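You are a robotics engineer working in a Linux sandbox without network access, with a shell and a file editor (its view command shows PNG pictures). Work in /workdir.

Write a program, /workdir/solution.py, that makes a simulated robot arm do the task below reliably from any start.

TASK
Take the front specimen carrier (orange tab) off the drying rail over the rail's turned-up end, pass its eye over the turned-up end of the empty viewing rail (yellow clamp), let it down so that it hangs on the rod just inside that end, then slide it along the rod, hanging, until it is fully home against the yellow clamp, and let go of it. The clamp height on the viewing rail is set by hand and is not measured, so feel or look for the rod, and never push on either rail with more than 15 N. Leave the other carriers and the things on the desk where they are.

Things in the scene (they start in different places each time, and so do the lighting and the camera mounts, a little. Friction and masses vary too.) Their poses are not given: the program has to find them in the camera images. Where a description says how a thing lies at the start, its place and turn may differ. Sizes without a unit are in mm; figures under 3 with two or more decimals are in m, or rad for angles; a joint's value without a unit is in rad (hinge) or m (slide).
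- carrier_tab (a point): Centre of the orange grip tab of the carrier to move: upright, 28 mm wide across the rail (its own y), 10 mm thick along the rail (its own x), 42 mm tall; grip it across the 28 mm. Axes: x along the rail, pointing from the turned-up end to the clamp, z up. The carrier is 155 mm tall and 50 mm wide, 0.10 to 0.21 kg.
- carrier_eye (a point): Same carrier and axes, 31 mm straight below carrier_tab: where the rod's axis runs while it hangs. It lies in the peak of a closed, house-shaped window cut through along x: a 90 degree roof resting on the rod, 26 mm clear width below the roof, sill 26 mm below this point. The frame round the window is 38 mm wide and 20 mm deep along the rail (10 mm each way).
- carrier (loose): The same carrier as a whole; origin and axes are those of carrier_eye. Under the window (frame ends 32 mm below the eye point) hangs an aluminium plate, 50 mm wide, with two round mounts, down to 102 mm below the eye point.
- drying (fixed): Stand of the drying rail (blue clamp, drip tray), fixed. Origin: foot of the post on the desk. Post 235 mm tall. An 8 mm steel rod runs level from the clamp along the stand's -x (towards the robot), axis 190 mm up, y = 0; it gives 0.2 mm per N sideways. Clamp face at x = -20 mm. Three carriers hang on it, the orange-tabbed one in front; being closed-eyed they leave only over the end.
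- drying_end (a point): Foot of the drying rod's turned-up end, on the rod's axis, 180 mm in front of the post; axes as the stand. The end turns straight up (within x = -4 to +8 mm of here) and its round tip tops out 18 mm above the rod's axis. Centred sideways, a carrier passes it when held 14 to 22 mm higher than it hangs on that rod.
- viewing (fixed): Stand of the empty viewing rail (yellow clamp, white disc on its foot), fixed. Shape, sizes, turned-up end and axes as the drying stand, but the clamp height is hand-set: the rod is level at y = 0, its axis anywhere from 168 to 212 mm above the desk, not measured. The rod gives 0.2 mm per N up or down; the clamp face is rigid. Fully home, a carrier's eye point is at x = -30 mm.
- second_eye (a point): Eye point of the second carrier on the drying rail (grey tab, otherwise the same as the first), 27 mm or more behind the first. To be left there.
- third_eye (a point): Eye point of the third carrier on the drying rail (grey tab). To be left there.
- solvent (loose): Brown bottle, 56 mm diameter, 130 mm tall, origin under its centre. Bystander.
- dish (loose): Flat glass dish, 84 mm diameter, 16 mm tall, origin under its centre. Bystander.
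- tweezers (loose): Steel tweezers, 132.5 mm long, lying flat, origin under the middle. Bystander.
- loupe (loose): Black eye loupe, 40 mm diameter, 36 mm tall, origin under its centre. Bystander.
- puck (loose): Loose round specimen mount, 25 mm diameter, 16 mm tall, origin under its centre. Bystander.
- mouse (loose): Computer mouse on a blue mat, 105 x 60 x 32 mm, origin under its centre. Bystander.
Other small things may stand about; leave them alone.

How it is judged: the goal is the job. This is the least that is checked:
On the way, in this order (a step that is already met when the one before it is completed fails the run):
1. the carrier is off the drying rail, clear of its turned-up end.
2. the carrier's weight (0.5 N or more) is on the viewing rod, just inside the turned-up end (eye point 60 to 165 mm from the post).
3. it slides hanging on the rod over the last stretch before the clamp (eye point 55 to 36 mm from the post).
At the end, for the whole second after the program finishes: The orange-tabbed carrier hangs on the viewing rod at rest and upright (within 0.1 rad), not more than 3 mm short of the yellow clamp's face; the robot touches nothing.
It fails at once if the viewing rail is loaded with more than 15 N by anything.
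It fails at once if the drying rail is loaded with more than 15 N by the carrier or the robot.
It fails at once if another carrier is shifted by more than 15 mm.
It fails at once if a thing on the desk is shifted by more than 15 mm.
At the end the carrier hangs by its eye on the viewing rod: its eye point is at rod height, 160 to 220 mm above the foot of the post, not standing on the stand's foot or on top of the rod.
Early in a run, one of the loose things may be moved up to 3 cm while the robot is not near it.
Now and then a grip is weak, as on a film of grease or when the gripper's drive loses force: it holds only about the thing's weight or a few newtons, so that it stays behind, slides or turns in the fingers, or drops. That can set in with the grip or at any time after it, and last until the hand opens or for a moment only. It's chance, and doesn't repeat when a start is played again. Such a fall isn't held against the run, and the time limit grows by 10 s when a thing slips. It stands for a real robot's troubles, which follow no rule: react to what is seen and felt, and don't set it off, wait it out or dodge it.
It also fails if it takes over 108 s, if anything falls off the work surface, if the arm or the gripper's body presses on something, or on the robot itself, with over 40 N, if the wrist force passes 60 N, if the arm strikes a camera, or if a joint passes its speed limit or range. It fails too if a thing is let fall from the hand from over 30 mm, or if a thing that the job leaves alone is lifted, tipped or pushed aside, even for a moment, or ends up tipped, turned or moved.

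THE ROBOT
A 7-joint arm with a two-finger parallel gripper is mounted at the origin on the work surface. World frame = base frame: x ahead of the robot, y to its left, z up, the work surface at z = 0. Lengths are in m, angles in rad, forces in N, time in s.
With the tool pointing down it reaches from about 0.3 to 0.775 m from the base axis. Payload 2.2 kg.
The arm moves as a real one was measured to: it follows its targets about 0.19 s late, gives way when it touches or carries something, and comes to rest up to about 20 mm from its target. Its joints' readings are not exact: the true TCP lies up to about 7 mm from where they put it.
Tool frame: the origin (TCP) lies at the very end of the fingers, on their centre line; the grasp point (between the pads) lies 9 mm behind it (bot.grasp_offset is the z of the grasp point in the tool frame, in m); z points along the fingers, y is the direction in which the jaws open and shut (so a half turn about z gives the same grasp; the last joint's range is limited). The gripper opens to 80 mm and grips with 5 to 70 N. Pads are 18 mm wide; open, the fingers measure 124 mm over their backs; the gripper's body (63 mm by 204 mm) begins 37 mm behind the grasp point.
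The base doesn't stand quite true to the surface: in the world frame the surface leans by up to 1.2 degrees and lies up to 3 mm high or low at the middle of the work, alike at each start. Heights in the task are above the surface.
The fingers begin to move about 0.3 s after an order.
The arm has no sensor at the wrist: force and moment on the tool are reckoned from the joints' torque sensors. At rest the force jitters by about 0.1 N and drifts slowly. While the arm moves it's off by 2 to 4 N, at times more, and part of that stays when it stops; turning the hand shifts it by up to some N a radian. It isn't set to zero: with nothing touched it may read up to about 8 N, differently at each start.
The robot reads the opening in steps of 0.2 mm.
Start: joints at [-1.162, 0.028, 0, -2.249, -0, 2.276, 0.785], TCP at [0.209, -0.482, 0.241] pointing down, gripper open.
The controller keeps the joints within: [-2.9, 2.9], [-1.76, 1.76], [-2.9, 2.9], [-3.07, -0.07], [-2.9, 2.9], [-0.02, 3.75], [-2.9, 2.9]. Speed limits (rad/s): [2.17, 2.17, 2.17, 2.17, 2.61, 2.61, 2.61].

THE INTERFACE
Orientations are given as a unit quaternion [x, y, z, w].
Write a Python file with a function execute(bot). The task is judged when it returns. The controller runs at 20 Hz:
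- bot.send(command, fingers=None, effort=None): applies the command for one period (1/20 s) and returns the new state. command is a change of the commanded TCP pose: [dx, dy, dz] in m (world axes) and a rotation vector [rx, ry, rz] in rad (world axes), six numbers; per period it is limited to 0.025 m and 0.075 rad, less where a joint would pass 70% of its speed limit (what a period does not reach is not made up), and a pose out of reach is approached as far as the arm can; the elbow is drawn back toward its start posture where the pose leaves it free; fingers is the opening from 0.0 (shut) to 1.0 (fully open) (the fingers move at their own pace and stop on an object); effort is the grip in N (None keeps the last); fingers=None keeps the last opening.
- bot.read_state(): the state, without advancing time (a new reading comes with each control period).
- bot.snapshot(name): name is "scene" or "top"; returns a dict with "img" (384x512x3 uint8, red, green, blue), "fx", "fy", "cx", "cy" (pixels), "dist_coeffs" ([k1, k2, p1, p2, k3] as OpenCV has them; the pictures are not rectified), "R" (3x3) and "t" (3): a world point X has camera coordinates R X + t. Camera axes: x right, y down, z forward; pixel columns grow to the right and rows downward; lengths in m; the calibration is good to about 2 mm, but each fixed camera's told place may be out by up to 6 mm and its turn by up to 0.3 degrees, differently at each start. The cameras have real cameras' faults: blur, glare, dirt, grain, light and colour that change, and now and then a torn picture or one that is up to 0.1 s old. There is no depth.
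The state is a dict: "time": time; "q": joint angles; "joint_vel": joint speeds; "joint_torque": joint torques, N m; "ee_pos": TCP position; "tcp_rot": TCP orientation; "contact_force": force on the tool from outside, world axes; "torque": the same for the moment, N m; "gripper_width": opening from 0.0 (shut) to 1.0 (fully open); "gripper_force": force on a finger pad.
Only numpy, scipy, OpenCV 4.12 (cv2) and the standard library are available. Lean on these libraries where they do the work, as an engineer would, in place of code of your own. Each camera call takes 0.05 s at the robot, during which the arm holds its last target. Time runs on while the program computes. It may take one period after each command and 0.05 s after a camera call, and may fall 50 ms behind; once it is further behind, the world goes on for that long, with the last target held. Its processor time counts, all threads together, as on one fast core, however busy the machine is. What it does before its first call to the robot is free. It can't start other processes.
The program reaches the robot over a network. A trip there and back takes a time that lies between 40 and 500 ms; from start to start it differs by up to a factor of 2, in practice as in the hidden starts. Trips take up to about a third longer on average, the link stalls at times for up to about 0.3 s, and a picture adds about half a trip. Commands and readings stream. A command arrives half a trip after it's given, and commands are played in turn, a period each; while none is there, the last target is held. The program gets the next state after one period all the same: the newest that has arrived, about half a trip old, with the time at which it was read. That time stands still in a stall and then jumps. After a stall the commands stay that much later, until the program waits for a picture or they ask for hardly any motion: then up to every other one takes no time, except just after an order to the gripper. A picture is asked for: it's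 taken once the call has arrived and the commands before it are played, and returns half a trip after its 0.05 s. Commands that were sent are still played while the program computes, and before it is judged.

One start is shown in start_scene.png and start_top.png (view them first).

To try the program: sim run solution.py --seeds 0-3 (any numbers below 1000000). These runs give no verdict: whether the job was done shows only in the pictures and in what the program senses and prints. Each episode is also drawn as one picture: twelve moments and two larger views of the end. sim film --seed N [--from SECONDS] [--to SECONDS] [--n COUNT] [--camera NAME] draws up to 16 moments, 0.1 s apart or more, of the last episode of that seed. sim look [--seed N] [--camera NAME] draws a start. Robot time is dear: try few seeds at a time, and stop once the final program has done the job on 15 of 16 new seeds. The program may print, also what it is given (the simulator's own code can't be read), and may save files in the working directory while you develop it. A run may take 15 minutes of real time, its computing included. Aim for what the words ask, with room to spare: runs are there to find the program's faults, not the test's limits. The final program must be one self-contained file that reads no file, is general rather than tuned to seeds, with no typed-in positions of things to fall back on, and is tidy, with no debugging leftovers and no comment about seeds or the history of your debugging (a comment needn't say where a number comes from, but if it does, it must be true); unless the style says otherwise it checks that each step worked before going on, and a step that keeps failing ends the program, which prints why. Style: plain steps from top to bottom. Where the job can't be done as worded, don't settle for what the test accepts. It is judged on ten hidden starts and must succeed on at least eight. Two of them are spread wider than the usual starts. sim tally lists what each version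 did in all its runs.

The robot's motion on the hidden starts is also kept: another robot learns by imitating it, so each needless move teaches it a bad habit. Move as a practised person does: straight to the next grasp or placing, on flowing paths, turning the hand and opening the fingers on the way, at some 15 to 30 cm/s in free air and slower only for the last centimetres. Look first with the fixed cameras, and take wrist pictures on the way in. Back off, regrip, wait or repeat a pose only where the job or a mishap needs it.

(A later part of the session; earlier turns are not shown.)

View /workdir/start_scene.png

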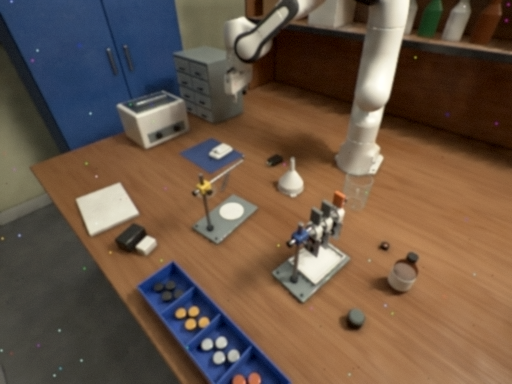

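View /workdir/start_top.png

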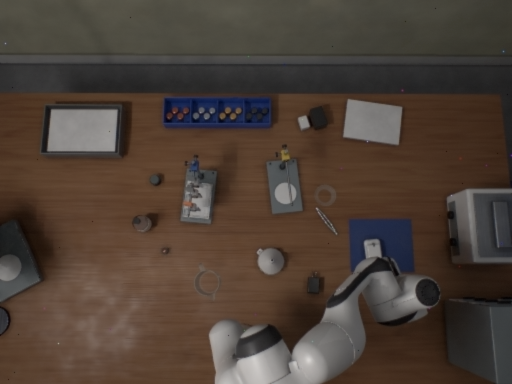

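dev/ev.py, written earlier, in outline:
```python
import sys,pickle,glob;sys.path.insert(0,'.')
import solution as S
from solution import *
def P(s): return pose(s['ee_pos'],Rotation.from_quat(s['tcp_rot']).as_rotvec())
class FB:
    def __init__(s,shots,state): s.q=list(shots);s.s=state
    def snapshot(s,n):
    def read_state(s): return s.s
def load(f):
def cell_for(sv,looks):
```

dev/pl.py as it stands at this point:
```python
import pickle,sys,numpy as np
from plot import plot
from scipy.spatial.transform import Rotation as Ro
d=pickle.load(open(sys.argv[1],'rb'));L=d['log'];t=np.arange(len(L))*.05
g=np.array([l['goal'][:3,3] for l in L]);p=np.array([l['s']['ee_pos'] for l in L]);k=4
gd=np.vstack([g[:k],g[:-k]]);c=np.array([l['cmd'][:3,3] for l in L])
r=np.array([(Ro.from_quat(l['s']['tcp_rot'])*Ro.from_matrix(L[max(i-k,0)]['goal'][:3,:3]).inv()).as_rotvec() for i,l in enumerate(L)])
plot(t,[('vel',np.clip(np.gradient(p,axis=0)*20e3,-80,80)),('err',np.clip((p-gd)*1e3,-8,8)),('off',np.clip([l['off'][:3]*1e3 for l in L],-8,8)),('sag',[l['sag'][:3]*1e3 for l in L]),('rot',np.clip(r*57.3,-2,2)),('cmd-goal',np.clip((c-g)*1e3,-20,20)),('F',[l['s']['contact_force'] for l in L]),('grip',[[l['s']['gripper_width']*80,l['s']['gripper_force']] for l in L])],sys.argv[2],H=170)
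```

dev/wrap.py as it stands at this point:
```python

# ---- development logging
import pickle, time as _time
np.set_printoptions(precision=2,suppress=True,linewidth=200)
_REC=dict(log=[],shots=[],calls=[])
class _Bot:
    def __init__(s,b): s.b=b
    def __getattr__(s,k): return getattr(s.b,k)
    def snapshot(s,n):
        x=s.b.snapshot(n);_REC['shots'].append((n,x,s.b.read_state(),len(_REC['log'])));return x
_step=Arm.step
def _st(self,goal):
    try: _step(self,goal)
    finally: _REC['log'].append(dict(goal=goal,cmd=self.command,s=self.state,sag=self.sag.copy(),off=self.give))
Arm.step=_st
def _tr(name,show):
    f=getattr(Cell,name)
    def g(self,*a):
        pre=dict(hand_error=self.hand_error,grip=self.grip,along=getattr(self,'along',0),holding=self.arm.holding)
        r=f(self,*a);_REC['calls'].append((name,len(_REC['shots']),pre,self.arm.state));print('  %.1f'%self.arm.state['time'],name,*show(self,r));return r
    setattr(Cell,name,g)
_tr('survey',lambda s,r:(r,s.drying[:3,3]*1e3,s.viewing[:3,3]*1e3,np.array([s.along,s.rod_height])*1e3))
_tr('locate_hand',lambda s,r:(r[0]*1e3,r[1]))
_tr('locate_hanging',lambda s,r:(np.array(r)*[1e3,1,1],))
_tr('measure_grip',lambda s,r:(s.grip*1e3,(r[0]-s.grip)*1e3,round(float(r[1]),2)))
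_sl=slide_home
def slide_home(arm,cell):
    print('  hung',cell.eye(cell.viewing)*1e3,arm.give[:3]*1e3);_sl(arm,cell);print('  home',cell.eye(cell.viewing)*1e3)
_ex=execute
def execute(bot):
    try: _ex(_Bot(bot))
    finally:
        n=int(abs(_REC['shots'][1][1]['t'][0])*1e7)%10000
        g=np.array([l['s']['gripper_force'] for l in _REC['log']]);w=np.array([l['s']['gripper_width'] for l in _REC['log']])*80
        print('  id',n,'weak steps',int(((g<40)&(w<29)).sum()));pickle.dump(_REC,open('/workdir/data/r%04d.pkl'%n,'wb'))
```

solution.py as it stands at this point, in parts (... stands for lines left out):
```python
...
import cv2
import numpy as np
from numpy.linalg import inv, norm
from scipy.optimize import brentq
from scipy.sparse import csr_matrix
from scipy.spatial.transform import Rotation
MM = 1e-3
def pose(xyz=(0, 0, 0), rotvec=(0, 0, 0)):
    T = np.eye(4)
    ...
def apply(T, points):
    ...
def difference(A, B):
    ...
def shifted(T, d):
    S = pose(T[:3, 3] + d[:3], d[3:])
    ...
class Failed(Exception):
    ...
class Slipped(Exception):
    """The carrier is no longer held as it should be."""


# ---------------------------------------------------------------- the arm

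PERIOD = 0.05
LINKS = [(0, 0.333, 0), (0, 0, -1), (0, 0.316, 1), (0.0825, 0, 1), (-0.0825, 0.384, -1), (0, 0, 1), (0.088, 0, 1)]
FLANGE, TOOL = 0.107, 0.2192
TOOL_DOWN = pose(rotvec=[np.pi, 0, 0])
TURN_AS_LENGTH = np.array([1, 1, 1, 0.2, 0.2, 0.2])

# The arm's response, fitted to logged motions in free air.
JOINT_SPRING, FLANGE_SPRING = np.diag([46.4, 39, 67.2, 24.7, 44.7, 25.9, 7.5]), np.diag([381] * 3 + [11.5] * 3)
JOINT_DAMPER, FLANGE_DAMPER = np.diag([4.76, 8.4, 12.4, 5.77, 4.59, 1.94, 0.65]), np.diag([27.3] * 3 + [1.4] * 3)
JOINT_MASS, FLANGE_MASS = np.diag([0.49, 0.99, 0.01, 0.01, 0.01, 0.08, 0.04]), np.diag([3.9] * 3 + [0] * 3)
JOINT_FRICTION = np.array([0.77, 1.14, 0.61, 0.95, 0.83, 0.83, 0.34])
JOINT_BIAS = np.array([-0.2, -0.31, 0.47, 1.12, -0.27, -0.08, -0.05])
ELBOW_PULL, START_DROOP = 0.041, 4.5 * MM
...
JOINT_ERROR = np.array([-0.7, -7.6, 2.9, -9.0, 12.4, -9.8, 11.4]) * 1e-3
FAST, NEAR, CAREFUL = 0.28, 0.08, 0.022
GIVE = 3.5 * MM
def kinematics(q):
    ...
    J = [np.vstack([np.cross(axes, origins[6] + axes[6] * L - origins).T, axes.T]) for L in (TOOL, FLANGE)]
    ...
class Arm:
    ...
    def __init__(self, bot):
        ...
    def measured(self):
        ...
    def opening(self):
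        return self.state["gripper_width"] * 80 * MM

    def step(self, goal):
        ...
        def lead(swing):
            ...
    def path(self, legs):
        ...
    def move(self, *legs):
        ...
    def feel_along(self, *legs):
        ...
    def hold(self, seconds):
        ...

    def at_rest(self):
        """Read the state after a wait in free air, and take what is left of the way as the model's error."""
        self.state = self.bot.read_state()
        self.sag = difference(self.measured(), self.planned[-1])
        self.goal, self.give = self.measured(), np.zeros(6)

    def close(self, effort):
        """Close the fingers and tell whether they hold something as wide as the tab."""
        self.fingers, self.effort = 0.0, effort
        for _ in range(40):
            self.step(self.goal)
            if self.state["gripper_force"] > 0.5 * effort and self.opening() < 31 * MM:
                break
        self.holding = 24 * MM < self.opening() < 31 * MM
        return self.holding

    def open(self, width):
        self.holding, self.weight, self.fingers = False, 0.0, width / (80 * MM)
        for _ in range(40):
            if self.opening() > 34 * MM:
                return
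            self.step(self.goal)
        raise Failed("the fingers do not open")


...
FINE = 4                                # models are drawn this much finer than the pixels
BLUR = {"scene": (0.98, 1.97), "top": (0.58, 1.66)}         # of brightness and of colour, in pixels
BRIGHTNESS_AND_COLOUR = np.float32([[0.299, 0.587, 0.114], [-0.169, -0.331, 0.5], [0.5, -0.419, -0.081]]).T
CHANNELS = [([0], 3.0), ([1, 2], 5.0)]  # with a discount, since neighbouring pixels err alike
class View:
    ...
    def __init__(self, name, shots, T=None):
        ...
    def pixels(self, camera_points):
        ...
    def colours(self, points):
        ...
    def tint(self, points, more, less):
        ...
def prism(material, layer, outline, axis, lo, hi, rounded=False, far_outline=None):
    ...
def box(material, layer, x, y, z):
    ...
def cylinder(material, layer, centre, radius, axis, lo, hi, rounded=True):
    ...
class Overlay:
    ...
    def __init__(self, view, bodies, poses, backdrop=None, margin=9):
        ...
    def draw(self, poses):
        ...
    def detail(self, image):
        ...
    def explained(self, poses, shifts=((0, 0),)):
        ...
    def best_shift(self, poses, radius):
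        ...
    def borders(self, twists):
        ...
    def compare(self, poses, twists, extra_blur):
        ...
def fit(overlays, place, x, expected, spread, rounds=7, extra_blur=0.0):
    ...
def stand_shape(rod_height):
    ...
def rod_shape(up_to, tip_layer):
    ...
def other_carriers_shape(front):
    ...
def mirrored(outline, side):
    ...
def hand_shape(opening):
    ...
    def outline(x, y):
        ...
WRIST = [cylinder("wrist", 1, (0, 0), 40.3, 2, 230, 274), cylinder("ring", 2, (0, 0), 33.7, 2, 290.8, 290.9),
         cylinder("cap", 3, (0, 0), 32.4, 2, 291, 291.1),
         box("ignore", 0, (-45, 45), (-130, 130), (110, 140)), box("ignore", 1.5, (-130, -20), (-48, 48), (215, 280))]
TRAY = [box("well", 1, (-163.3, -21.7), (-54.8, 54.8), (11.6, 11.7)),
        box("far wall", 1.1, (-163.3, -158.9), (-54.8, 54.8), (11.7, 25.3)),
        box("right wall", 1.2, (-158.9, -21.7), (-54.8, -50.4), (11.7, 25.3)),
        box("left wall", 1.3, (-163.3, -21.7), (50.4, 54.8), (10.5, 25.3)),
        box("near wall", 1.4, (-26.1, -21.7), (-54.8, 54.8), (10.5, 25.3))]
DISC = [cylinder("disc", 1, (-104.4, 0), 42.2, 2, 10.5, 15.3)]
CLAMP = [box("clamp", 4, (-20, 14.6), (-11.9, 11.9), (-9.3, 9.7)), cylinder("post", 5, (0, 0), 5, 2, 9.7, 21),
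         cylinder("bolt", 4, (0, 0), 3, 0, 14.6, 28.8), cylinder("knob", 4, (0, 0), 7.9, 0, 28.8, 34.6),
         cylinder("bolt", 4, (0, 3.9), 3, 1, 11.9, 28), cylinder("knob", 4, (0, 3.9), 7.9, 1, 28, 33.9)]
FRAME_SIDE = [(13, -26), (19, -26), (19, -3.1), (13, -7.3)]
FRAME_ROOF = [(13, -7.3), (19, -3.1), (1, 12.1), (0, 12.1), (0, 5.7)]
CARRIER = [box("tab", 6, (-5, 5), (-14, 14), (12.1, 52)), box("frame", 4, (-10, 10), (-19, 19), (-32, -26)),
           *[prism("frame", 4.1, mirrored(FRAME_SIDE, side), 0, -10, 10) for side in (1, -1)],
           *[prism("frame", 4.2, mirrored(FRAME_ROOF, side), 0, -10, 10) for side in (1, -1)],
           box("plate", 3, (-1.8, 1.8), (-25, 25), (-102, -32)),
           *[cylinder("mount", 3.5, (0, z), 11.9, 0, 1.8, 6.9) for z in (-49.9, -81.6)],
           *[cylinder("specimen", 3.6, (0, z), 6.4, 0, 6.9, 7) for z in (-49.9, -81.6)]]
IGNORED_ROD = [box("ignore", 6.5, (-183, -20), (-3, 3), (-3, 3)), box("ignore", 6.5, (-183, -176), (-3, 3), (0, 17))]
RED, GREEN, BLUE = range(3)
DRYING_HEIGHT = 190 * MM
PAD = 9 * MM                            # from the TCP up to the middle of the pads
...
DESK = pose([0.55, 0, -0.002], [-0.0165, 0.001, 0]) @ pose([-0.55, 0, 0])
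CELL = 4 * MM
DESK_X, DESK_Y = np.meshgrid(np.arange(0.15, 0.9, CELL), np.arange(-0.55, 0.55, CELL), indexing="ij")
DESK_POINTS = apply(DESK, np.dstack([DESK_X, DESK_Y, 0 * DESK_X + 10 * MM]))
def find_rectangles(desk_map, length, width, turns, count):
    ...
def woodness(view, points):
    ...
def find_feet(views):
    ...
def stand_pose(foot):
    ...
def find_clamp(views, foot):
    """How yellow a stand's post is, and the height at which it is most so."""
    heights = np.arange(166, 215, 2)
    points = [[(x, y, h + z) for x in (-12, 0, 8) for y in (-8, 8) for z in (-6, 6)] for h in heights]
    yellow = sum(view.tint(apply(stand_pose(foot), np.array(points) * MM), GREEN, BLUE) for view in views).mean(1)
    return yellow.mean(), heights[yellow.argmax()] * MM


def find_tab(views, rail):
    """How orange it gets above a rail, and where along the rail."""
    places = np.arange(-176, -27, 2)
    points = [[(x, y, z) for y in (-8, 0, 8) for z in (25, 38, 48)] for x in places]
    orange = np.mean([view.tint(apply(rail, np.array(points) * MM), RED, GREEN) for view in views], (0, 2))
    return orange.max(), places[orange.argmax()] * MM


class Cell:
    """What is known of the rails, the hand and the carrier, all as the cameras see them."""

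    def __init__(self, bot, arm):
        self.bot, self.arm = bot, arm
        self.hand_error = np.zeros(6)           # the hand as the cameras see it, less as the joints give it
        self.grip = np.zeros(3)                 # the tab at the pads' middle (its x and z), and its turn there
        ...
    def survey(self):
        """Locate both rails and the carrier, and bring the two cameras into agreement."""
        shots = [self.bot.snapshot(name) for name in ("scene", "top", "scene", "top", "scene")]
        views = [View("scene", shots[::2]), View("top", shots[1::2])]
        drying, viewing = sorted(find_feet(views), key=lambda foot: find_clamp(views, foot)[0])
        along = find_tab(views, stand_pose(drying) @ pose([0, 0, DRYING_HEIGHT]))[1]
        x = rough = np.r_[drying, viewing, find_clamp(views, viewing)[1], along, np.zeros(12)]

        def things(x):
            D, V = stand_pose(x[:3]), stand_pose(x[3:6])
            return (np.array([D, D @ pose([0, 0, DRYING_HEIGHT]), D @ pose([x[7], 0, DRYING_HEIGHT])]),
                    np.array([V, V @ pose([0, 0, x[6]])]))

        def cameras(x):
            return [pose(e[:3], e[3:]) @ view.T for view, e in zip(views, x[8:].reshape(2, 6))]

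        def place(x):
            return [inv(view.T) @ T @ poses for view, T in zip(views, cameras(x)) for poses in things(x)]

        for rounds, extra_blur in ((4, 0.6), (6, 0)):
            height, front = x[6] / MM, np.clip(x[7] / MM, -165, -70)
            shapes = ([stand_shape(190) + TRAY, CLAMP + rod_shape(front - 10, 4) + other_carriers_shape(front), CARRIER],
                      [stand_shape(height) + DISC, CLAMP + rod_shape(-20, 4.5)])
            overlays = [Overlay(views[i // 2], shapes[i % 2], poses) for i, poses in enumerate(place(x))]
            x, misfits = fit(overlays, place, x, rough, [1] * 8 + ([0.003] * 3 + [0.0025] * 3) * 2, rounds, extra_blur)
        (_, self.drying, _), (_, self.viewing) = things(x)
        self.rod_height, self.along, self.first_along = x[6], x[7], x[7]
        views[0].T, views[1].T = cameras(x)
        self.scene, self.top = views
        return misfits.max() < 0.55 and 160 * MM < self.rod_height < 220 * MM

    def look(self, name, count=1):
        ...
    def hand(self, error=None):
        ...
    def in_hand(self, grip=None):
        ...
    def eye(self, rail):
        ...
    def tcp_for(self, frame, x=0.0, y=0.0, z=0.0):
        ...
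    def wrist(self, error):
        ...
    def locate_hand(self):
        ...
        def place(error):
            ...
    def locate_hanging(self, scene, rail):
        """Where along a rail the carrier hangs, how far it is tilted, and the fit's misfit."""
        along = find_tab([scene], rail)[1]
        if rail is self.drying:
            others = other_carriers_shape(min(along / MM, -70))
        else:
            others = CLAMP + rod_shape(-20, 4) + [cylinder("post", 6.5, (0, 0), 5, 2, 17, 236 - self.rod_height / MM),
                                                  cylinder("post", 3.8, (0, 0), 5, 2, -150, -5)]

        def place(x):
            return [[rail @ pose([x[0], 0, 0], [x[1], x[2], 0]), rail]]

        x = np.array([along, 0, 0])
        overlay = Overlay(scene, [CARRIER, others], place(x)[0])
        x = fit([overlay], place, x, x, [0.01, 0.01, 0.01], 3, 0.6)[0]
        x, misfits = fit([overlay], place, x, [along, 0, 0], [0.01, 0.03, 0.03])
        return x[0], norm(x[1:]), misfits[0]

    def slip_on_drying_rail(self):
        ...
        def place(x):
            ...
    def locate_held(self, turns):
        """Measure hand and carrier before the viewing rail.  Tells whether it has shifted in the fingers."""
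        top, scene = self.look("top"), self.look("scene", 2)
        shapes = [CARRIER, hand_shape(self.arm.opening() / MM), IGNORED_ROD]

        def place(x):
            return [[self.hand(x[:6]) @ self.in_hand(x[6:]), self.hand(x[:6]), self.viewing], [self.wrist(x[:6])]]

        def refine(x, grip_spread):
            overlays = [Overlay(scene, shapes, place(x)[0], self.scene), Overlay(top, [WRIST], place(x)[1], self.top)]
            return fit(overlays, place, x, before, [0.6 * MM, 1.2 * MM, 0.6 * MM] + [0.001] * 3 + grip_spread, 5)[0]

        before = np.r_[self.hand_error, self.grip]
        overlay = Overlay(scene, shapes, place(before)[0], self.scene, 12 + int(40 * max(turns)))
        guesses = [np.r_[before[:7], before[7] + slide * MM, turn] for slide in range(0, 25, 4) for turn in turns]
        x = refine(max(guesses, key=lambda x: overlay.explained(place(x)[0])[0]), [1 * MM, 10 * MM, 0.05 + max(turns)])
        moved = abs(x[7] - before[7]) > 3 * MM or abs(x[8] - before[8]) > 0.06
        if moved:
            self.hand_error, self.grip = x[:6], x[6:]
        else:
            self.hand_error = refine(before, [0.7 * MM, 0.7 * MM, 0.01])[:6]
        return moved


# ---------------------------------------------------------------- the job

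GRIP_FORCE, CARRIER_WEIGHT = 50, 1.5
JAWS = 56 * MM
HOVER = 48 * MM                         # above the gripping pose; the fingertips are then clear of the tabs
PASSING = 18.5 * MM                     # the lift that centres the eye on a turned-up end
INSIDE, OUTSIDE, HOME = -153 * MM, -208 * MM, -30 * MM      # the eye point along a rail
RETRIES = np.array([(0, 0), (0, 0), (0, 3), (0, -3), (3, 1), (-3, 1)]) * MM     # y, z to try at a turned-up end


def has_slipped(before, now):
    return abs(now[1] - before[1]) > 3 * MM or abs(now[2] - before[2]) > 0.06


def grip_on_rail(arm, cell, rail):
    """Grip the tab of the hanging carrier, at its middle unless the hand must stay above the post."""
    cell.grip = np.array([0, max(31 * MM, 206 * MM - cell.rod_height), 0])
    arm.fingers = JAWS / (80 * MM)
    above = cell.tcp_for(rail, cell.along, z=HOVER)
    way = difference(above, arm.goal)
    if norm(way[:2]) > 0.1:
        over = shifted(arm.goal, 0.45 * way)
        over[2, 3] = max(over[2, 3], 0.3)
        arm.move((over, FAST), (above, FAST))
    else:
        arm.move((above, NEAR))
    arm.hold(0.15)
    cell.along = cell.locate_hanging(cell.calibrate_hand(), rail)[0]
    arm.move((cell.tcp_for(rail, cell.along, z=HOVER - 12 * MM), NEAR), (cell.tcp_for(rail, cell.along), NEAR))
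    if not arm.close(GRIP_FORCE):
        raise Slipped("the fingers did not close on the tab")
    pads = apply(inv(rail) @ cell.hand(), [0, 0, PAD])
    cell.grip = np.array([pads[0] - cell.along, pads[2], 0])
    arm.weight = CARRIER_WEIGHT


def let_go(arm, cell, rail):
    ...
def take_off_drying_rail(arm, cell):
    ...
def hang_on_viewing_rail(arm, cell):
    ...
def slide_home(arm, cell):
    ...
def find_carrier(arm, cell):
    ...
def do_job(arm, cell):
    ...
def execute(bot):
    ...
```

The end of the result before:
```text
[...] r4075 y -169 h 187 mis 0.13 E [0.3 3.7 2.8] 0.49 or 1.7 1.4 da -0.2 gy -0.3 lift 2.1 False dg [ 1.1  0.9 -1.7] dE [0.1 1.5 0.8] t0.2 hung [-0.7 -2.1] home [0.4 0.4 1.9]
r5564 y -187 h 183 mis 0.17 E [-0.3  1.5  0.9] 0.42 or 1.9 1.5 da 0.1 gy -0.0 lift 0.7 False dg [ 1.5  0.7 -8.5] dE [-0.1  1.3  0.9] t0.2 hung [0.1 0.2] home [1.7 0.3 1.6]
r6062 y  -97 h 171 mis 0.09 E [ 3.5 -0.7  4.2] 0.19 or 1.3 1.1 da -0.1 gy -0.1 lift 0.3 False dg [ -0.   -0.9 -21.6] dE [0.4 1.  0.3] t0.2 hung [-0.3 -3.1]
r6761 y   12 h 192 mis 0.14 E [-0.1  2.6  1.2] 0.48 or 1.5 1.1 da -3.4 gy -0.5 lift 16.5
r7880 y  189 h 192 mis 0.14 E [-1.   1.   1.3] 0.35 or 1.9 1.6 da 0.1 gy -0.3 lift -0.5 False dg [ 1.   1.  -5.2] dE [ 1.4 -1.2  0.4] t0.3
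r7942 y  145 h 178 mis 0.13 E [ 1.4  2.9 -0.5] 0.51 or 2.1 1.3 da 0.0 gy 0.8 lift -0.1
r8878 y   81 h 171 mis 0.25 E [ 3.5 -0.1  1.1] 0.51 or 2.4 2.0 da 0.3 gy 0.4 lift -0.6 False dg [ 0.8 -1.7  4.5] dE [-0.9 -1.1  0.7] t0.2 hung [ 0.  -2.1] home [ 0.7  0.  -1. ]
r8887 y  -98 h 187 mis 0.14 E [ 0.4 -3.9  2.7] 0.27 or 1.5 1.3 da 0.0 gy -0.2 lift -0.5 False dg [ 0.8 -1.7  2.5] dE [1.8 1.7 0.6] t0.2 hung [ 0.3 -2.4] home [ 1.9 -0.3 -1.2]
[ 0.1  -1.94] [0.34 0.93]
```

```bash
cd /workdir; cat > dev/e4.py <<'E'
from ev import *
import multiprocessing as mp
cv2.setNumThreads(1);np.set_printoptions(precision=0)
pl=np.arange(-176,-27,2)
def run(f):
    sv,looks,T=load(f);c=cell_for(sv,looks);at(c,looks['hover']);sc=c.look('scene',2);n=abs(pl-c.along*1e3)<14;o=[]
    def t(v,P,a=0,b=1): return v.tint(apply(c.drying,np.array([[(x+p[0],p[1],p[2]) for p in P] for x in pl])*MM),a,b).mean(1)
    A=[(0,y,z) for y in(-8,0,8) for z in(25,38,48)];B=[(0,y,z) for y in(-4,4) for z in(26,34,42)];F=[(0,16,z) for z in(-8,-16,-24)]+[(8,y,-10) for y in(0,8)];TT=[(0,y,50) for y in(-6,0,6)]
    for s in (t(sc,A),t(sc,B),t(sc,B)-.5*t(sc,F).clip(0),t(sc,B)-t(sc,F).clip(0),t(c.scene,B)-.5*t(c.scene,F).clip(0),t(c.top,A),t(c.top,TT),(t(c.scene,B)-.5*t(c.scene,F).clip(0)+t(c.top,TT))/2):
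        o+=[[s[n].max()*1e3,s[~n].max()*1e3,pl[s.argmax()]-c.along*1e3]]
    return o
with mp.Pool(4) as p: R=np.array(p.map(run,sorted(glob.glob('data/[ghr]*.pkl'))))
for k in range(R.shape[1]): print(k,R[:,k,0],R[:,k,0]-R[:,k,1],R[:,k,2],sep='\n  ')
E
export OMP_NUM_THREADS=1 OPENBLAS_NUM_THREADS=1; python3 dev/e4.py
```

```text
0
  [255. 216. 216. 240. 212. 215. 207. 217. 236. 232. 214. 194. 241. 218. 136. 150. 258.]
  [66. 50. 31. 40. 24. 45. 14. 32. 50. 62. 68. 24. 30. 82. 30. 75. 56.]
  [ 4.  3. -0.  3.  3.  4. -6. -2.  3. -0.  3.  4. -1.  1. -2. -0. -4.]
1
  [275. 227. 243. 264. 224. 233. 223. 243. 254. 251. 256. 202. 253. 244. 152. 175. 284.]
  [56. 43. 39. 71. 27. 47. 16. 36. 52. 42. 89. 19. 14. 99. 44. 88. 57.]
  [ 2.  1. -0.  1.  1.  2. -6. -0.  3. -2.  1.  0. -5.  1. -2. -2. -0.]
2
  [270. 227. 243. 258. 222. 233. 200. 243. 249. 224. 252. 192. 235. 244. 152. 169. 264.]
  [ 78.  55.  49.  84.  41.  66.  26.  45.  65.  47.  98.  22.  23. 104.  44. 111.  75.]
  [ 2.  1. -0.  1.  1.  2. -6. -0.  3. -0.  3.  0. -5.  1. -2. -2. -0.]
3
  [264. 227. 243. 252. 221. 233. 178. 243. 245. 198. 250. 182. 217. 244. 152. 164. 244.]
  [ 81.  55.  58.  93.  50.  66.  36.  53.  79.  53.  99.  18.  33. 108.  44. 122.  93.]
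  [ 2.  1. -0.  3.  3.  2. -6. -0.  3. -0.  3.  2. -5.  1. -2. -0. -0.]
4
  [280. 230. 233. 270. 220. 232. 202. 233. 270. 242. 249. 194. 229. 229. 186. 170. 266.]
  [ 81.  57.  37.  96.  50.  66.  33.  37.  96.  56.  92.  22.  31.  98.  56. 101.  75.]
  [ 4.  1. -0.  3.  3.  2. -6. -0.  3. -0.  3.  0.  1.  3.  0. -0. -0.]
5
  [133. 140. 145. 157. 135. 186. 149. 145. 157. 140.  74. 159. 126. 153. 119. 139. 164.]
  [ 88.  80.  55. 112.  90.  61.  56.  55. 112.  94.  71.  67.  95.  90. 112.  91.  91.]
  [-2. -3. -0. -3. -3. -4. -2. -0. -3. -2. -1.  0. -1.  1. -2. -0. -2.]
6
  [142. 150. 159. 172. 149. 198. 162. 159. 172. 147.  80. 161. 136. 161. 127. 144. 173.]
  [ 82.  80.  67. 121.  79.  57.  87.  67. 121. 104.  72.  63.  96. 107. 109.  86.  86.]
  [-4. -5.  6. -5. -7.  8. -6.  6. -5. -4. -1.  0. -3. -3. -4. -2. -4.]
7
  [199. 187. 193. 206. 177. 207. 182. 193. 206. 190. 162. 178. 179. 193. 155. 157. 216.]
  [ 70.  66.  60.  93.  58.  54.  63.  60.  93.  77.  80.  43.  60. 100.  81.  94.  77.]
  [-0. -3. -0. -1. -5.  6. -6. -0. -1. -4.  1.  0. -3.  1. -2. -2. -2.]
```

```bash
cd /workdir; python3 - <<'E'
s=open('solution.py').read()
def rep(a,b):
    global s
    assert s.count(a)>=1,a
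    s=s.replace(a,b)
def cut(a,b,new):
    global s
    i=s.index(a);j=s.index(b,i) if b else len(s);s=s[:i]+new+s[j:]
cut("def find_tab(","class Cell",'''def find_tab(views, rail, first, last):
    """Where along a stretch of a rail an orange tab stands above a colourless frame."""
    places = np.arange(max(first, -172 * MM), min(last, -27 * MM), 2 * MM)

    def redness(offsets):
        points = apply(rail, places[:, None, None] * [1, 0, 0] + np.array(offsets) * MM)
        return np.mean([view.tint(points, RED, GREEN) for view in views], (0, 2))

    tab = redness([(0, y, z) for y in (-4, 4) for z in (26, 34, 42)])
    frame = redness([(0, 16, -8), (0, 16, -16), (0, 16, -24), (8, 0, -10), (8, 8, -10)])
    return places[np.argmax(tab - 0.5 * frame.clip(0))]


''')
rep("pose([0, 0, DRYING_HEIGHT]))[1]","pose([0, 0, DRYING_HEIGHT]), -172 * MM, -70 * MM)")
rep('''        """Where along a rail the carrier hangs, how far it is tilted, and the fit's misfit."""
        along = find_tab([scene], rail)[1]
''','''        """Update where along a rail the carrier hangs, and return its tilt."""
        along = find_tab([scene], rail, self.along - 35 * MM, self.along + 35 * MM)
''')
rep('''        x, misfits = fit([overlay], place, x, [along, 0, 0], [0.01, 0.03, 0.03])
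        return x[0], norm(x[1:]), misfits[0]
''','''        x = fit([overlay], place, x, [along, 0, 0], [0.01, 0.03, 0.03])[0]
        if scene.tint(apply(rail, [[[x[0], 0, 34 * MM]]]), RED, GREEN).item() < 0.07:
            raise Failed("the orange tab is not to be seen on the rail")
        self.along = x[0]
        return norm(x[1:])
''')
rep('''        return moved

''','''        return moved

    def locate_fallen(self):
        """The pose of the carrier if it lies on the desk, else None."""
        views, before = [self.look("scene", 2), self.look("top", 2)], [self.scene, self.top]
        unchanged = 0
        for view, old in zip(views, before):
            ratio = np.log((view.colours(DESK_POINTS) + 15) / (old.colours(DESK_POINTS) + 15))
            unchanged -= np.minimum(abs(ratio - np.median(ratio, (0, 1))).mean(2), 0.3)
        found = []
        for x, y, turn in find_rectangles(unchanged, 155 * MM, 42 * MM, np.arange(0, np.pi, 0.13), 2):
            for end, face in np.pi * np.array([(0, 0), (0, 1), (1, 0), (1, 1)]):
                lying = DESK @ pose([x, y, 10 * MM], [0, 0, turn + end]) @ pose(rotvec=[0, np.pi / 2 - 0.08, 0])
                lying = lying @ pose([0, 0, 25 * MM], [0, 0, face])

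                def place(e):
                    return [[lying @ pose(e[:3], e[3:])]] * 2

                e, spread = np.zeros(6), [4 * MM, 10 * MM, 10 * MM, 0.15, 0.1, 0.05]
                for rounds, extra_blur in ((6, 1.0), (5, 0)):
                    overlays = [Overlay(view, [CARRIER], place(e)[0], old, 12) for view, old in zip(views, before)]
                    e, misfits = fit(overlays, place, e, np.zeros(6), spread, rounds, extra_blur)
                found.append((sum(o.explained(place(e)[0])[0] for o in overlays), misfits.min(), place(e)[0][0]))
        explained, misfit, carrier = max(found, key=lambda f: f[0])
        return carrier if explained > 500 and misfit < 0.4 else None

    def has_room(self, hand):
        """Whether a hand, upright at this pose, keeps clear of the stands and of the things on the desk."""
        gripper = apply(hand, np.mgrid[-32:33:16, -104:105:13, 50:126:25].reshape(3, -1).T * MM)
        outwards = pose(hand[:3, 3], [0, 0, np.arctan2(hand[1, 3], hand[0, 3])])
        wrist = apply(outwards, np.mgrid[-150:51:25, -55:126:20, 150:301:30].reshape(3, -1).T * MM)
        for rail in (self.drying, self.viewing):
            x, y, z = apply(inv(rail), np.vstack([gripper, wrist])).T / MM
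            if np.any((x > -195) & (x < 50) & (abs(y) < 35) & (z < 70)):
                return False
        occupied = np.maximum(*[woodness(view, gripper[None]) for view in (self.scene, self.top)]) < 0.3
        return occupied.mean() < 0.05

''')
cut("GRIP_FORCE, CARRIER_WEIGHT","",'''GRIP_FORCE, PIVOT_FORCE, CARRIER_WEIGHT = 50, 6, 1.5
JAWS = 56 * MM
HOVER = 48 * MM                         # above the gripping pose; the fingertips are then clear of the tabs
PASSING = 18.5 * MM                     # the lift that centres the eye on a turned-up end
ROD_LOOKS_HIGH = 1.7 * MM               # the viewing rod is felt this much lower, on average, than it is seen
INSIDE, OUTSIDE, HOME = -153 * MM, -208 * MM, -30 * MM      # the eye point along a rail
TRIES = np.array([(0, 0), (0, 0), (0, 3), (0, -3), (3, 1), (-3, 1)]) * MM       # y, z at a turned-up end
ANY_TURN = [0, -0.15, 0.15, -0.3, 0.3, -0.5, 0.5]


def travel_to(arm, target):
    """Go over the tops of the stands."""
    over = shifted(arm.goal, 0.45 * difference(target, arm.goal))
    over[2, 3] = max(over[2, 3], 0.3)
    arm.move((over, FAST), (target, FAST))


def grip_on_rail(arm, cell, rail):
    """Grip the tab of the hanging carrier, at its middle unless the hand has to keep above the post."""
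    cell.grip = np.array([0, max(31 * MM, 206 * MM - cell.rod_height), 0])
    arm.fingers = JAWS / STROKE
    above = cell.tcp_for(rail, cell.along, z=HOVER)
    if norm(difference(above, arm.goal)[:2]) > 0.1:
        travel_to(arm, above)
    else:
        arm.move((above, 0.12))
    arm.hold(0.15)
    cell.locate_hanging(cell.locate_hand(), rail)
    arm.move((cell.tcp_for(rail, cell.along, z=HOVER - 12 * MM), NEAR), (cell.tcp_for(rail, cell.along), NEAR))
    if not arm.close(GRIP_FORCE):
        raise Slipped("the fingers did not get a firm hold of the tab")
    pads = apply(inv(rail) @ cell.hand(), [0, 0, PAD])
    cell.grip = np.array([pads[0] - cell.along, pads[2], 0])
    arm.weight = CARRIER_WEIGHT


def take_off_drying_rail(arm, cell):
    """Lift the carrier, draw it over the turned-up end and carry it to the viewing rail's end."""
    rail, inside = cell.drying, min(cell.along, INSIDE)
    for y, z in TRIES:
        arm.move((cell.tcp_for(rail, inside, y, PASSING + z), 0.05))
        arm.hold(0.2)
        slip = cell.slip_on_drying_rail()
        if slip > 5 * MM or not arm.grips_firmly():
            arm.move((cell.tcp_for(rail, inside, z=np.clip(slip, 0, PASSING)), 0.03))
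            raise Slipped("the carrier did not come up firmly with the hand")
        if arm.feel_along((cell.tcp_for(rail, inside - 4 * MM, y, PASSING + z), CAREFUL),
                          (cell.tcp_for(rail, -203 * MM, y, PASSING + z), CAREFUL),
                          (cell.tcp_for(rail, -225 * MM, z=PASSING), NEAR),
                          (cell.tcp_for(cell.viewing, -225 * MM, z=PASSING), 0.24),
                          (cell.tcp_for(cell.viewing, OUTSIDE, z=PASSING - ROD_LOOKS_HIGH), NEAR)):
            return
        print("The carrier caught on the drying rail's end.")
    raise Failed("the carrier will not pass the drying rail's end")


def hang_on_viewing_rail(arm, cell, undisturbed):
    """Pass the eye over the turned-up end and let it down until the rod is felt."""
    rail, passing = cell.viewing, PASSING - ROD_LOOKS_HIGH
    turns = [0] if undisturbed else ANY_TURN
    for y, z in TRIES:
        for _ in range(3):
            arm.hold(0.15)
            if not cell.locate_held(turns):
                break
            print("The carrier has shifted in the fingers.")
            undisturbed, turns = False, [cell.grip[2]]
            arm.move((cell.tcp_for(rail, OUTSIDE, z=passing), NEAR))
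        if arm.feel_along((cell.tcp_for(rail, OUTSIDE + 4 * MM, y, passing + z), CAREFUL),
                          (cell.tcp_for(rail, INSIDE - 3 * MM, y, passing + z), CAREFUL)):
            break
        print("The carrier caught on the viewing rail's end.")
        arm.move((cell.tcp_for(rail, OUTSIDE, y, passing + z), 0.04))
        turns = ANY_TURN
    else:
        raise Failed("the eye will not pass the viewing rail's end")

    for depth in (8 * MM, 12 * MM):
        arm.move((cell.tcp_for(rail, INSIDE, z=-depth), 0.03))
        arm.hold(0.2)
        if arm.give[2] > 2.5 * MM:
            break
    else:
        raise Slipped("the rod is not felt under the carrier")
    if not undisturbed or not arm.grips_firmly():
        arm.move((cell.tcp_for(rail, *cell.eye(rail)), 0.03))
        raise Slipped("the grip has to be renewed before the slide")


def slide_home(arm, cell):
    """Slide the carrier, resting on the rod, until the clamp is felt; ease off, let go and draw back."""
    rail = cell.viewing
    x, y, z = cell.eye(rail)
    pressed = z - 3.5 * MM
    arm.move((cell.tcp_for(rail, min(x + 3 * MM, HOME), y, pressed), 0.04),
             (cell.tcp_for(rail, max(x + 3 * MM, HOME - 9 * MM), y, pressed), 0.1),
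             (cell.tcp_for(rail, HOME + 8 * MM, y, pressed), 0.016))
    arm.hold(0.2)
    if rail[:3, 0] @ arm.give[:3] > -4 * MM:
        arm.move((cell.tcp_for(rail, HOME + 12 * MM, y, pressed), 0.016))
        arm.hold(0.2)
    x, y, z = cell.eye(rail)
    arm.move((cell.tcp_for(rail, x + 2 * MM, y, z), 0.04))
    arm.open(JAWS)
    arm.move((cell.tcp_for(rail, x, y, z + 25 * MM), 0.15), (cell.tcp_for(rail, x - 20 * MM, y, z + 65 * MM), 0.15))


def is_home(cell):
    cell.along = HOME - 10 * MM
    tilt = cell.locate_hanging(cell.look("scene", 2), cell.viewing)
    return cell.along > HOME - 1.8 * MM and tilt < 0.1


def find_after_slip(arm, cell):
    """Open the hand; return the rail that the carrier hangs on, or None and its pose on the desk."""
    rail = min((cell.drying, cell.viewing), key=lambda rail: abs(cell.eye(rail)[1]))
    x, y, z = cell.eye(rail)
    arm.open(JAWS)
    if x > -168 * MM and abs(y) < 15 * MM and abs(z) < 40 * MM:
        cell.along = min(x, HOME)
        return rail, None
    lifted = arm.goal.copy()
    lifted[2, 3] = max(lifted[2, 3] + 45 * MM, 0.3)
    arm.move((lifted, 0.15), (pose([0, 0, 0.06]) @ cell.start, FAST))       # out of both cameras' way
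    arm.hold(0.2)
    lying = cell.locate_fallen()
    cell.along = -165 * MM
    return (rail, None) if lying is None else (None, lying)


def pick_up(arm, cell, lying):
    """Pinch the tab lightly from above, stand the carrier up on its plate's edge, and take it to the viewing rail."""
    pads, edge = apply(lying, [[0, 0, 33 * MM], [0, 0, -102 * MM]])
    across = lying[:3, 1] * np.sign(lying[1, 1])
    upright = DESK[:3, :3] @ pose(rotvec=[0, 0, np.arctan2(-across[0], across[1])])[:3, :3]

    def hand_at(point):
        hand = pose(point - PAD * upright[:, 2])
        hand[:3, :3] = upright
        return hand

    def tcp_at(point):
        return shifted(hand_at(point), -cell.hand_error) @ TOOL_DOWN

    up, reach = upright[:, 2], pads - edge
    level = reach - up * (reach @ up)
    angles = np.linspace(np.arctan2(reach @ up, norm(level)), np.pi / 2, 8)[1:]
    arc = [edge + (norm(reach) - 2 * MM) * (np.cos(a) * level / norm(level) + np.sin(a) * up) for a in angles]
    if abs(lying[2, 1]) > 0.4 or not all(cell.has_room(hand_at(point)) for point in [pads] + arc):
        raise Failed("the carrier has fallen where the hand has no room to pick it up")
    pads += up * max(0, 12.5 * MM - apply(inv(DESK), pads)[2])
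    arm.move((tcp_at(pads + 0.28 * up), FAST), (tcp_at(pads + 30 * MM * up), 0.2), (tcp_at(pads), 0.04))
    if not arm.close(PIVOT_FORCE):
        raise Slipped("the fingers missed the fallen carrier's tab")
    arm.weight = CARRIER_WEIGHT / 2
    arm.move(*[(tcp_at(point), 0.1) for point in arc])
    arm.effort, arm.weight, cell.grip = GRIP_FORCE, CARRIER_WEIGHT, np.array([0, 33 * MM, 0])
    arm.hold(0.5)
    arm.move((tcp_at(arc[-1] + 0.16 * up), 0.2), (cell.tcp_for(cell.viewing, OUTSIDE - 30 * MM, z=0.07), 0.2),
             (cell.tcp_for(cell.viewing, OUTSIDE - 20 * MM, z=PASSING), 0.12))


def do_job(arm, cell):
    if not any(cell.survey() for _ in range(3)):
        raise Failed("the stands cannot be made out in the pictures")
    rail, lying = cell.drying, None
    for _ in range(5):
        try:
            if rail is None:
                pick_up(arm, cell, lying)
            else:
                grip_on_rail(arm, cell, rail)
            if rail is cell.drying:
                take_off_drying_rail(arm, cell)
            if rail is not cell.viewing:
                hang_on_viewing_rail(arm, cell, undisturbed=rail is cell.drying)
            slide_home(arm, cell)
            if is_home(cell):
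                return
            print("The carrier is not fully home.")
            rail = cell.viewing
        except Slipped as slip:
            print(f"Slip: {slip}.")
            rail, lying = find_after_slip(arm, cell)
    raise Failed("the carrier did not get home in five tries")


def execute(bot):
    arm = Arm(bot)
    try:
        do_job(arm, Cell(bot, arm))
        print("Done: the carrier hangs against the yellow clamp.")
    except Failed as reason:
        print(f"Stopped: {reason}.")
''')
rep("FLANGE, TOOL = 0.107, 0.2192","FLANGE, TOOL, STROKE = 0.107, 0.2192, 0.08")
rep('["gripper_width"] * 80 * MM','["gripper_width"] * STROKE');rep("width / (80 * MM)","width / STROKE")
cut("    def close(","    def open(",'''    def grips_firmly(self):
        return self.state["gripper_force"] > 0.5 * self.effort and self.opening() < 31 * MM

    def close(self, effort):
        """Close the fingers and tell whether they hold something as wide as the tab."""
        self.fingers, self.effort = 0.0, effort
        for _ in range(30):
            self.step(self.goal)
            if self.grips_firmly():
                break
        self.holding = self.grips_firmly() and self.opening() > 24 * MM
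        return self.holding

''')
open('solution.py','w').write(s)
s=open('dev/wrap.py').read()
a=s.index("_tr('survey'");b=s.index("_ex=")
s=s[:a]+'''_FIT=[];_fit=fit
def fit(*a,**k):
    r=_fit(*a,**k);_FIT.append(r);return r
_tr('survey',lambda s,r:(r,s.drying[:3,3]*1e3,s.viewing[:3,3]*1e3,np.array([s.along,s.rod_height])*1e3,_FIT[-1][1]))
_tr('locate_hand',lambda s,r:(s.hand_error[:3]*1e3,_FIT[-1][1]))
_tr('locate_hanging',lambda s,r:('%.1f %.2f'%(s.along*1e3,r),_FIT[-1][1]))
_tr('slip_on_drying_rail',lambda s,r:('%.1f'%(r*1e3),s.grip*1e3))
_tr('locate_held',lambda s,r:(r,s.hand_error[:3]*1e3,_FIT[-2+int(r)][0][6:]*1e3,_FIT[-1][1]))
_tr('locate_fallen',lambda s,r:(r,))
_sl=slide_home;_op=Arm.open
def slide_home(arm,cell):
    print('  hung',cell.eye(cell.viewing)*1e3,arm.give[:3]*1e3)
    def op(w): print('  home',cell.eye(cell.viewing)*1e3);del arm.open;_op(arm,w)
    arm.open=op;_sl(arm,cell)
'''+s[b:]
s=s.replace("(g<40)&(w<29)","(g<40)&(w<29)&(w>25)").replace("'/workdir/data/r%04d.pkl'%n","'/workdir/data/%s%04d.pkl'%(_TAG,n)").replace("_REC=dict(","_TAG='s'\n_REC=dict(")
open('dev/wrap.py','w').write(s)
E
cat > dev/drop.py <<'E'

# ---- development only: let go of the carrier once in mid-transfer, unknown to the program
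_TAG='d';_D=dict(n=0,t=None)
_take=take_off_drying_rail
def take_off_drying_rail(arm,cell):
    _D.update(arm=arm,cell=cell);_take(arm,cell)
def _send(s,c,f=None,e=None):
    if 'arm' in _D and _D['t'] is None:
        cell=_D['cell'];a,b=abs(cell.eye(cell.drying)[1]),abs(cell.eye(cell.viewing)[1])
        if a/(a+b)>FRAC: _D['t']=0
    if _D['t'] is not None:
        _D['t']+=1
        if _D['t']<4: f=.42
    return s.b.send(c,f,e)
_Bot.send=_send
E
cat solution.py dev/wrap.py > dev/run.py; (cat dev/run.py dev/drop.py; echo FRAC=0.1) > dev/rund.py; sim run dev/run.py --seeds 1,33; sim run dev/rund.py --seeds 35-36
```

```text
seed 1: ran (25.87 s, 1.23 s of it while the program computed)
  peaks (forces smoothed over 0.04 s; joint_speed as a share of its limit): {'wrist_N': 5.22, 'joint_speed': 0.25}
  printed:
      0.0 survey True [ 662.77 -199.8   191.21] [674.63 145.44 173.53] [-148.1   178.03] [0.13 0.07 0.1  0.05]
      5.2 locate_hand [ 1.28  3.24 -0.26] [0.26 0.49]
      5.2 locate_hanging -148.2 0.01 [0.24]
      8.4 slip_on_drying_rail 0.7 [-0.92 30.05  0.  ]
      14.4 locate_held False [1.39 0.44 1.43] [ -0.41  29.76 -13.43] [0.15 0.51]
      hung [-153.13    0.01   -2.17] [-0.21  0.2   5.33]
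      home [-28.54  -0.04   1.42]
      24.4 locate_hanging -30.1 0.04 [0.29]
    Done: the carrier hangs against the yellow clamp.
      id 7942 weak steps 1
seed 33: ran (34.0 s, 1.48 s of it while the program computed)
  peaks (forces smoothed over 0.04 s; joint_speed as a share of its limit): {'wrist_N': 5.04, 'joint_speed': 0.2}
  printed:
      0.0 survey True [ 693.54 -123.13  189.91] [685.46 188.5  186.7 ] [-137.12  191.92] [0.14 0.09 0.1  0.06]
      5.8 locate_hand [-1.19  0.89  1.34] [0.27 0.36]
      5.8 locate_hanging -137.0 0.01 [0.19]
      9.3 slip_on_drying_rail -0.6 [-0.9  30.88  0.  ]
      14.9 locate_held False [ 0.41 -0.27  1.96] [ 0.25 32.11  1.4 ] [0.19 0.42]
      hung [-153.16   -0.36   -2.73] [-0.22 -0.23  4.78]
      home [-29.01   0.27   0.69]
      24.8 locate_hanging -31.9 0.01 [0.34]
    The carrier is not fully home.
      26.6 locate_hand [-0.57 -0.47  0.75] [0.39 0.33]
      26.6 locate_hanging -32.1 0.02 [0.34]
      hung [-32.11  -0.24  -0.  ] [-1.69 -0.27 -0.32]
      home [-31.71  -0.15   0.63]
      32.5 locate_hanging -30.5 0.03 [0.33]
    Done: the carrier hangs against the yellow clamp.
      id 7880 weak steps 3
seed 1 drawn, picture: /workdir/pics/film_43_1.png
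seed 33 drawn, picture: /workdir/pics/film_43_33.png
2 run
seed 35: ran (22.51 s, 1.85 s of it while the program computed)
  peaks (forces smoothed over 0.04 s; joint_speed as a share of its limit): {'wrist_N': 2.78, 'joint_speed': 0.24}
  printed:
      0.0 survey True [ 664.68 -114.48  189.8 ] [679.13 225.1  188.71] [-126.88  194.52] [0.2  0.12 0.16 0.06]
      6.2 locate_hand [-0.24 -1.82  1.58] [0.17 0.47]
      6.2 locate_hanging -127.1 0.01 [0.24]
      9.8 slip_on_drying_rail -0.1 [-1.07 30.01  0.  ]
    Slip: the carrier has left the fingers.
      20.3 locate_fallen [[-0.03  0.15  0.99  0.56]
     [ 0.04 -0.99  0.15  0.05]
     [ 1.    0.04  0.02  0.01]
     [ 0.    0.    0.    1.  ]]
    Stopped: the carrier has fallen where the hand has no room to pick it up.
      id 7919 weak steps 4
seed 36: ran (22.71 s, 1.8 s of it while the program computed)
  peaks (forces smoothed over 0.04 s; joint_speed as a share of its limit): {'wrist_N': 2.63, 'joint_speed': 0.27}
  printed:
      0.0 survey True [646.08 191.92 184.76] [675.29 -84.5  180.11] [-146.06  180.81] [0.12 0.08 0.1  0.1 ]
      7.1 locate_hand [0.18 1.48 2.2 ] [0.15 0.39]
      7.1 locate_hanging -146.0 0.02 [0.18]
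      10.6 slip_on_drying_rail -1.1 [-1.31 31.    0.  ]
    Slip: the carrier has left the fingers.
      20.5 locate_fallen [[-0.03  0.08  1.    0.55]
     [ 0.03 -1.    0.08  0.02]
     [ 1.    0.04  0.02  0.01]
     [ 0.    0.    0.    1.  ]]
    Stopped: the carrier has fallen where the hand has no room to pick it up.
      id 1764 weak steps 3
seed 35 drawn, picture: /workdir/pics/film_45_35.png
seed 36 drawn, picture: /workdir/pics/film_45_36.png
2 run
```

View /workdir/pics/film_45_35.png

```bash
cd /workdir; python3 dev/pl.py data/s7880.pkl z1.png
```

View /workdir/z1.png

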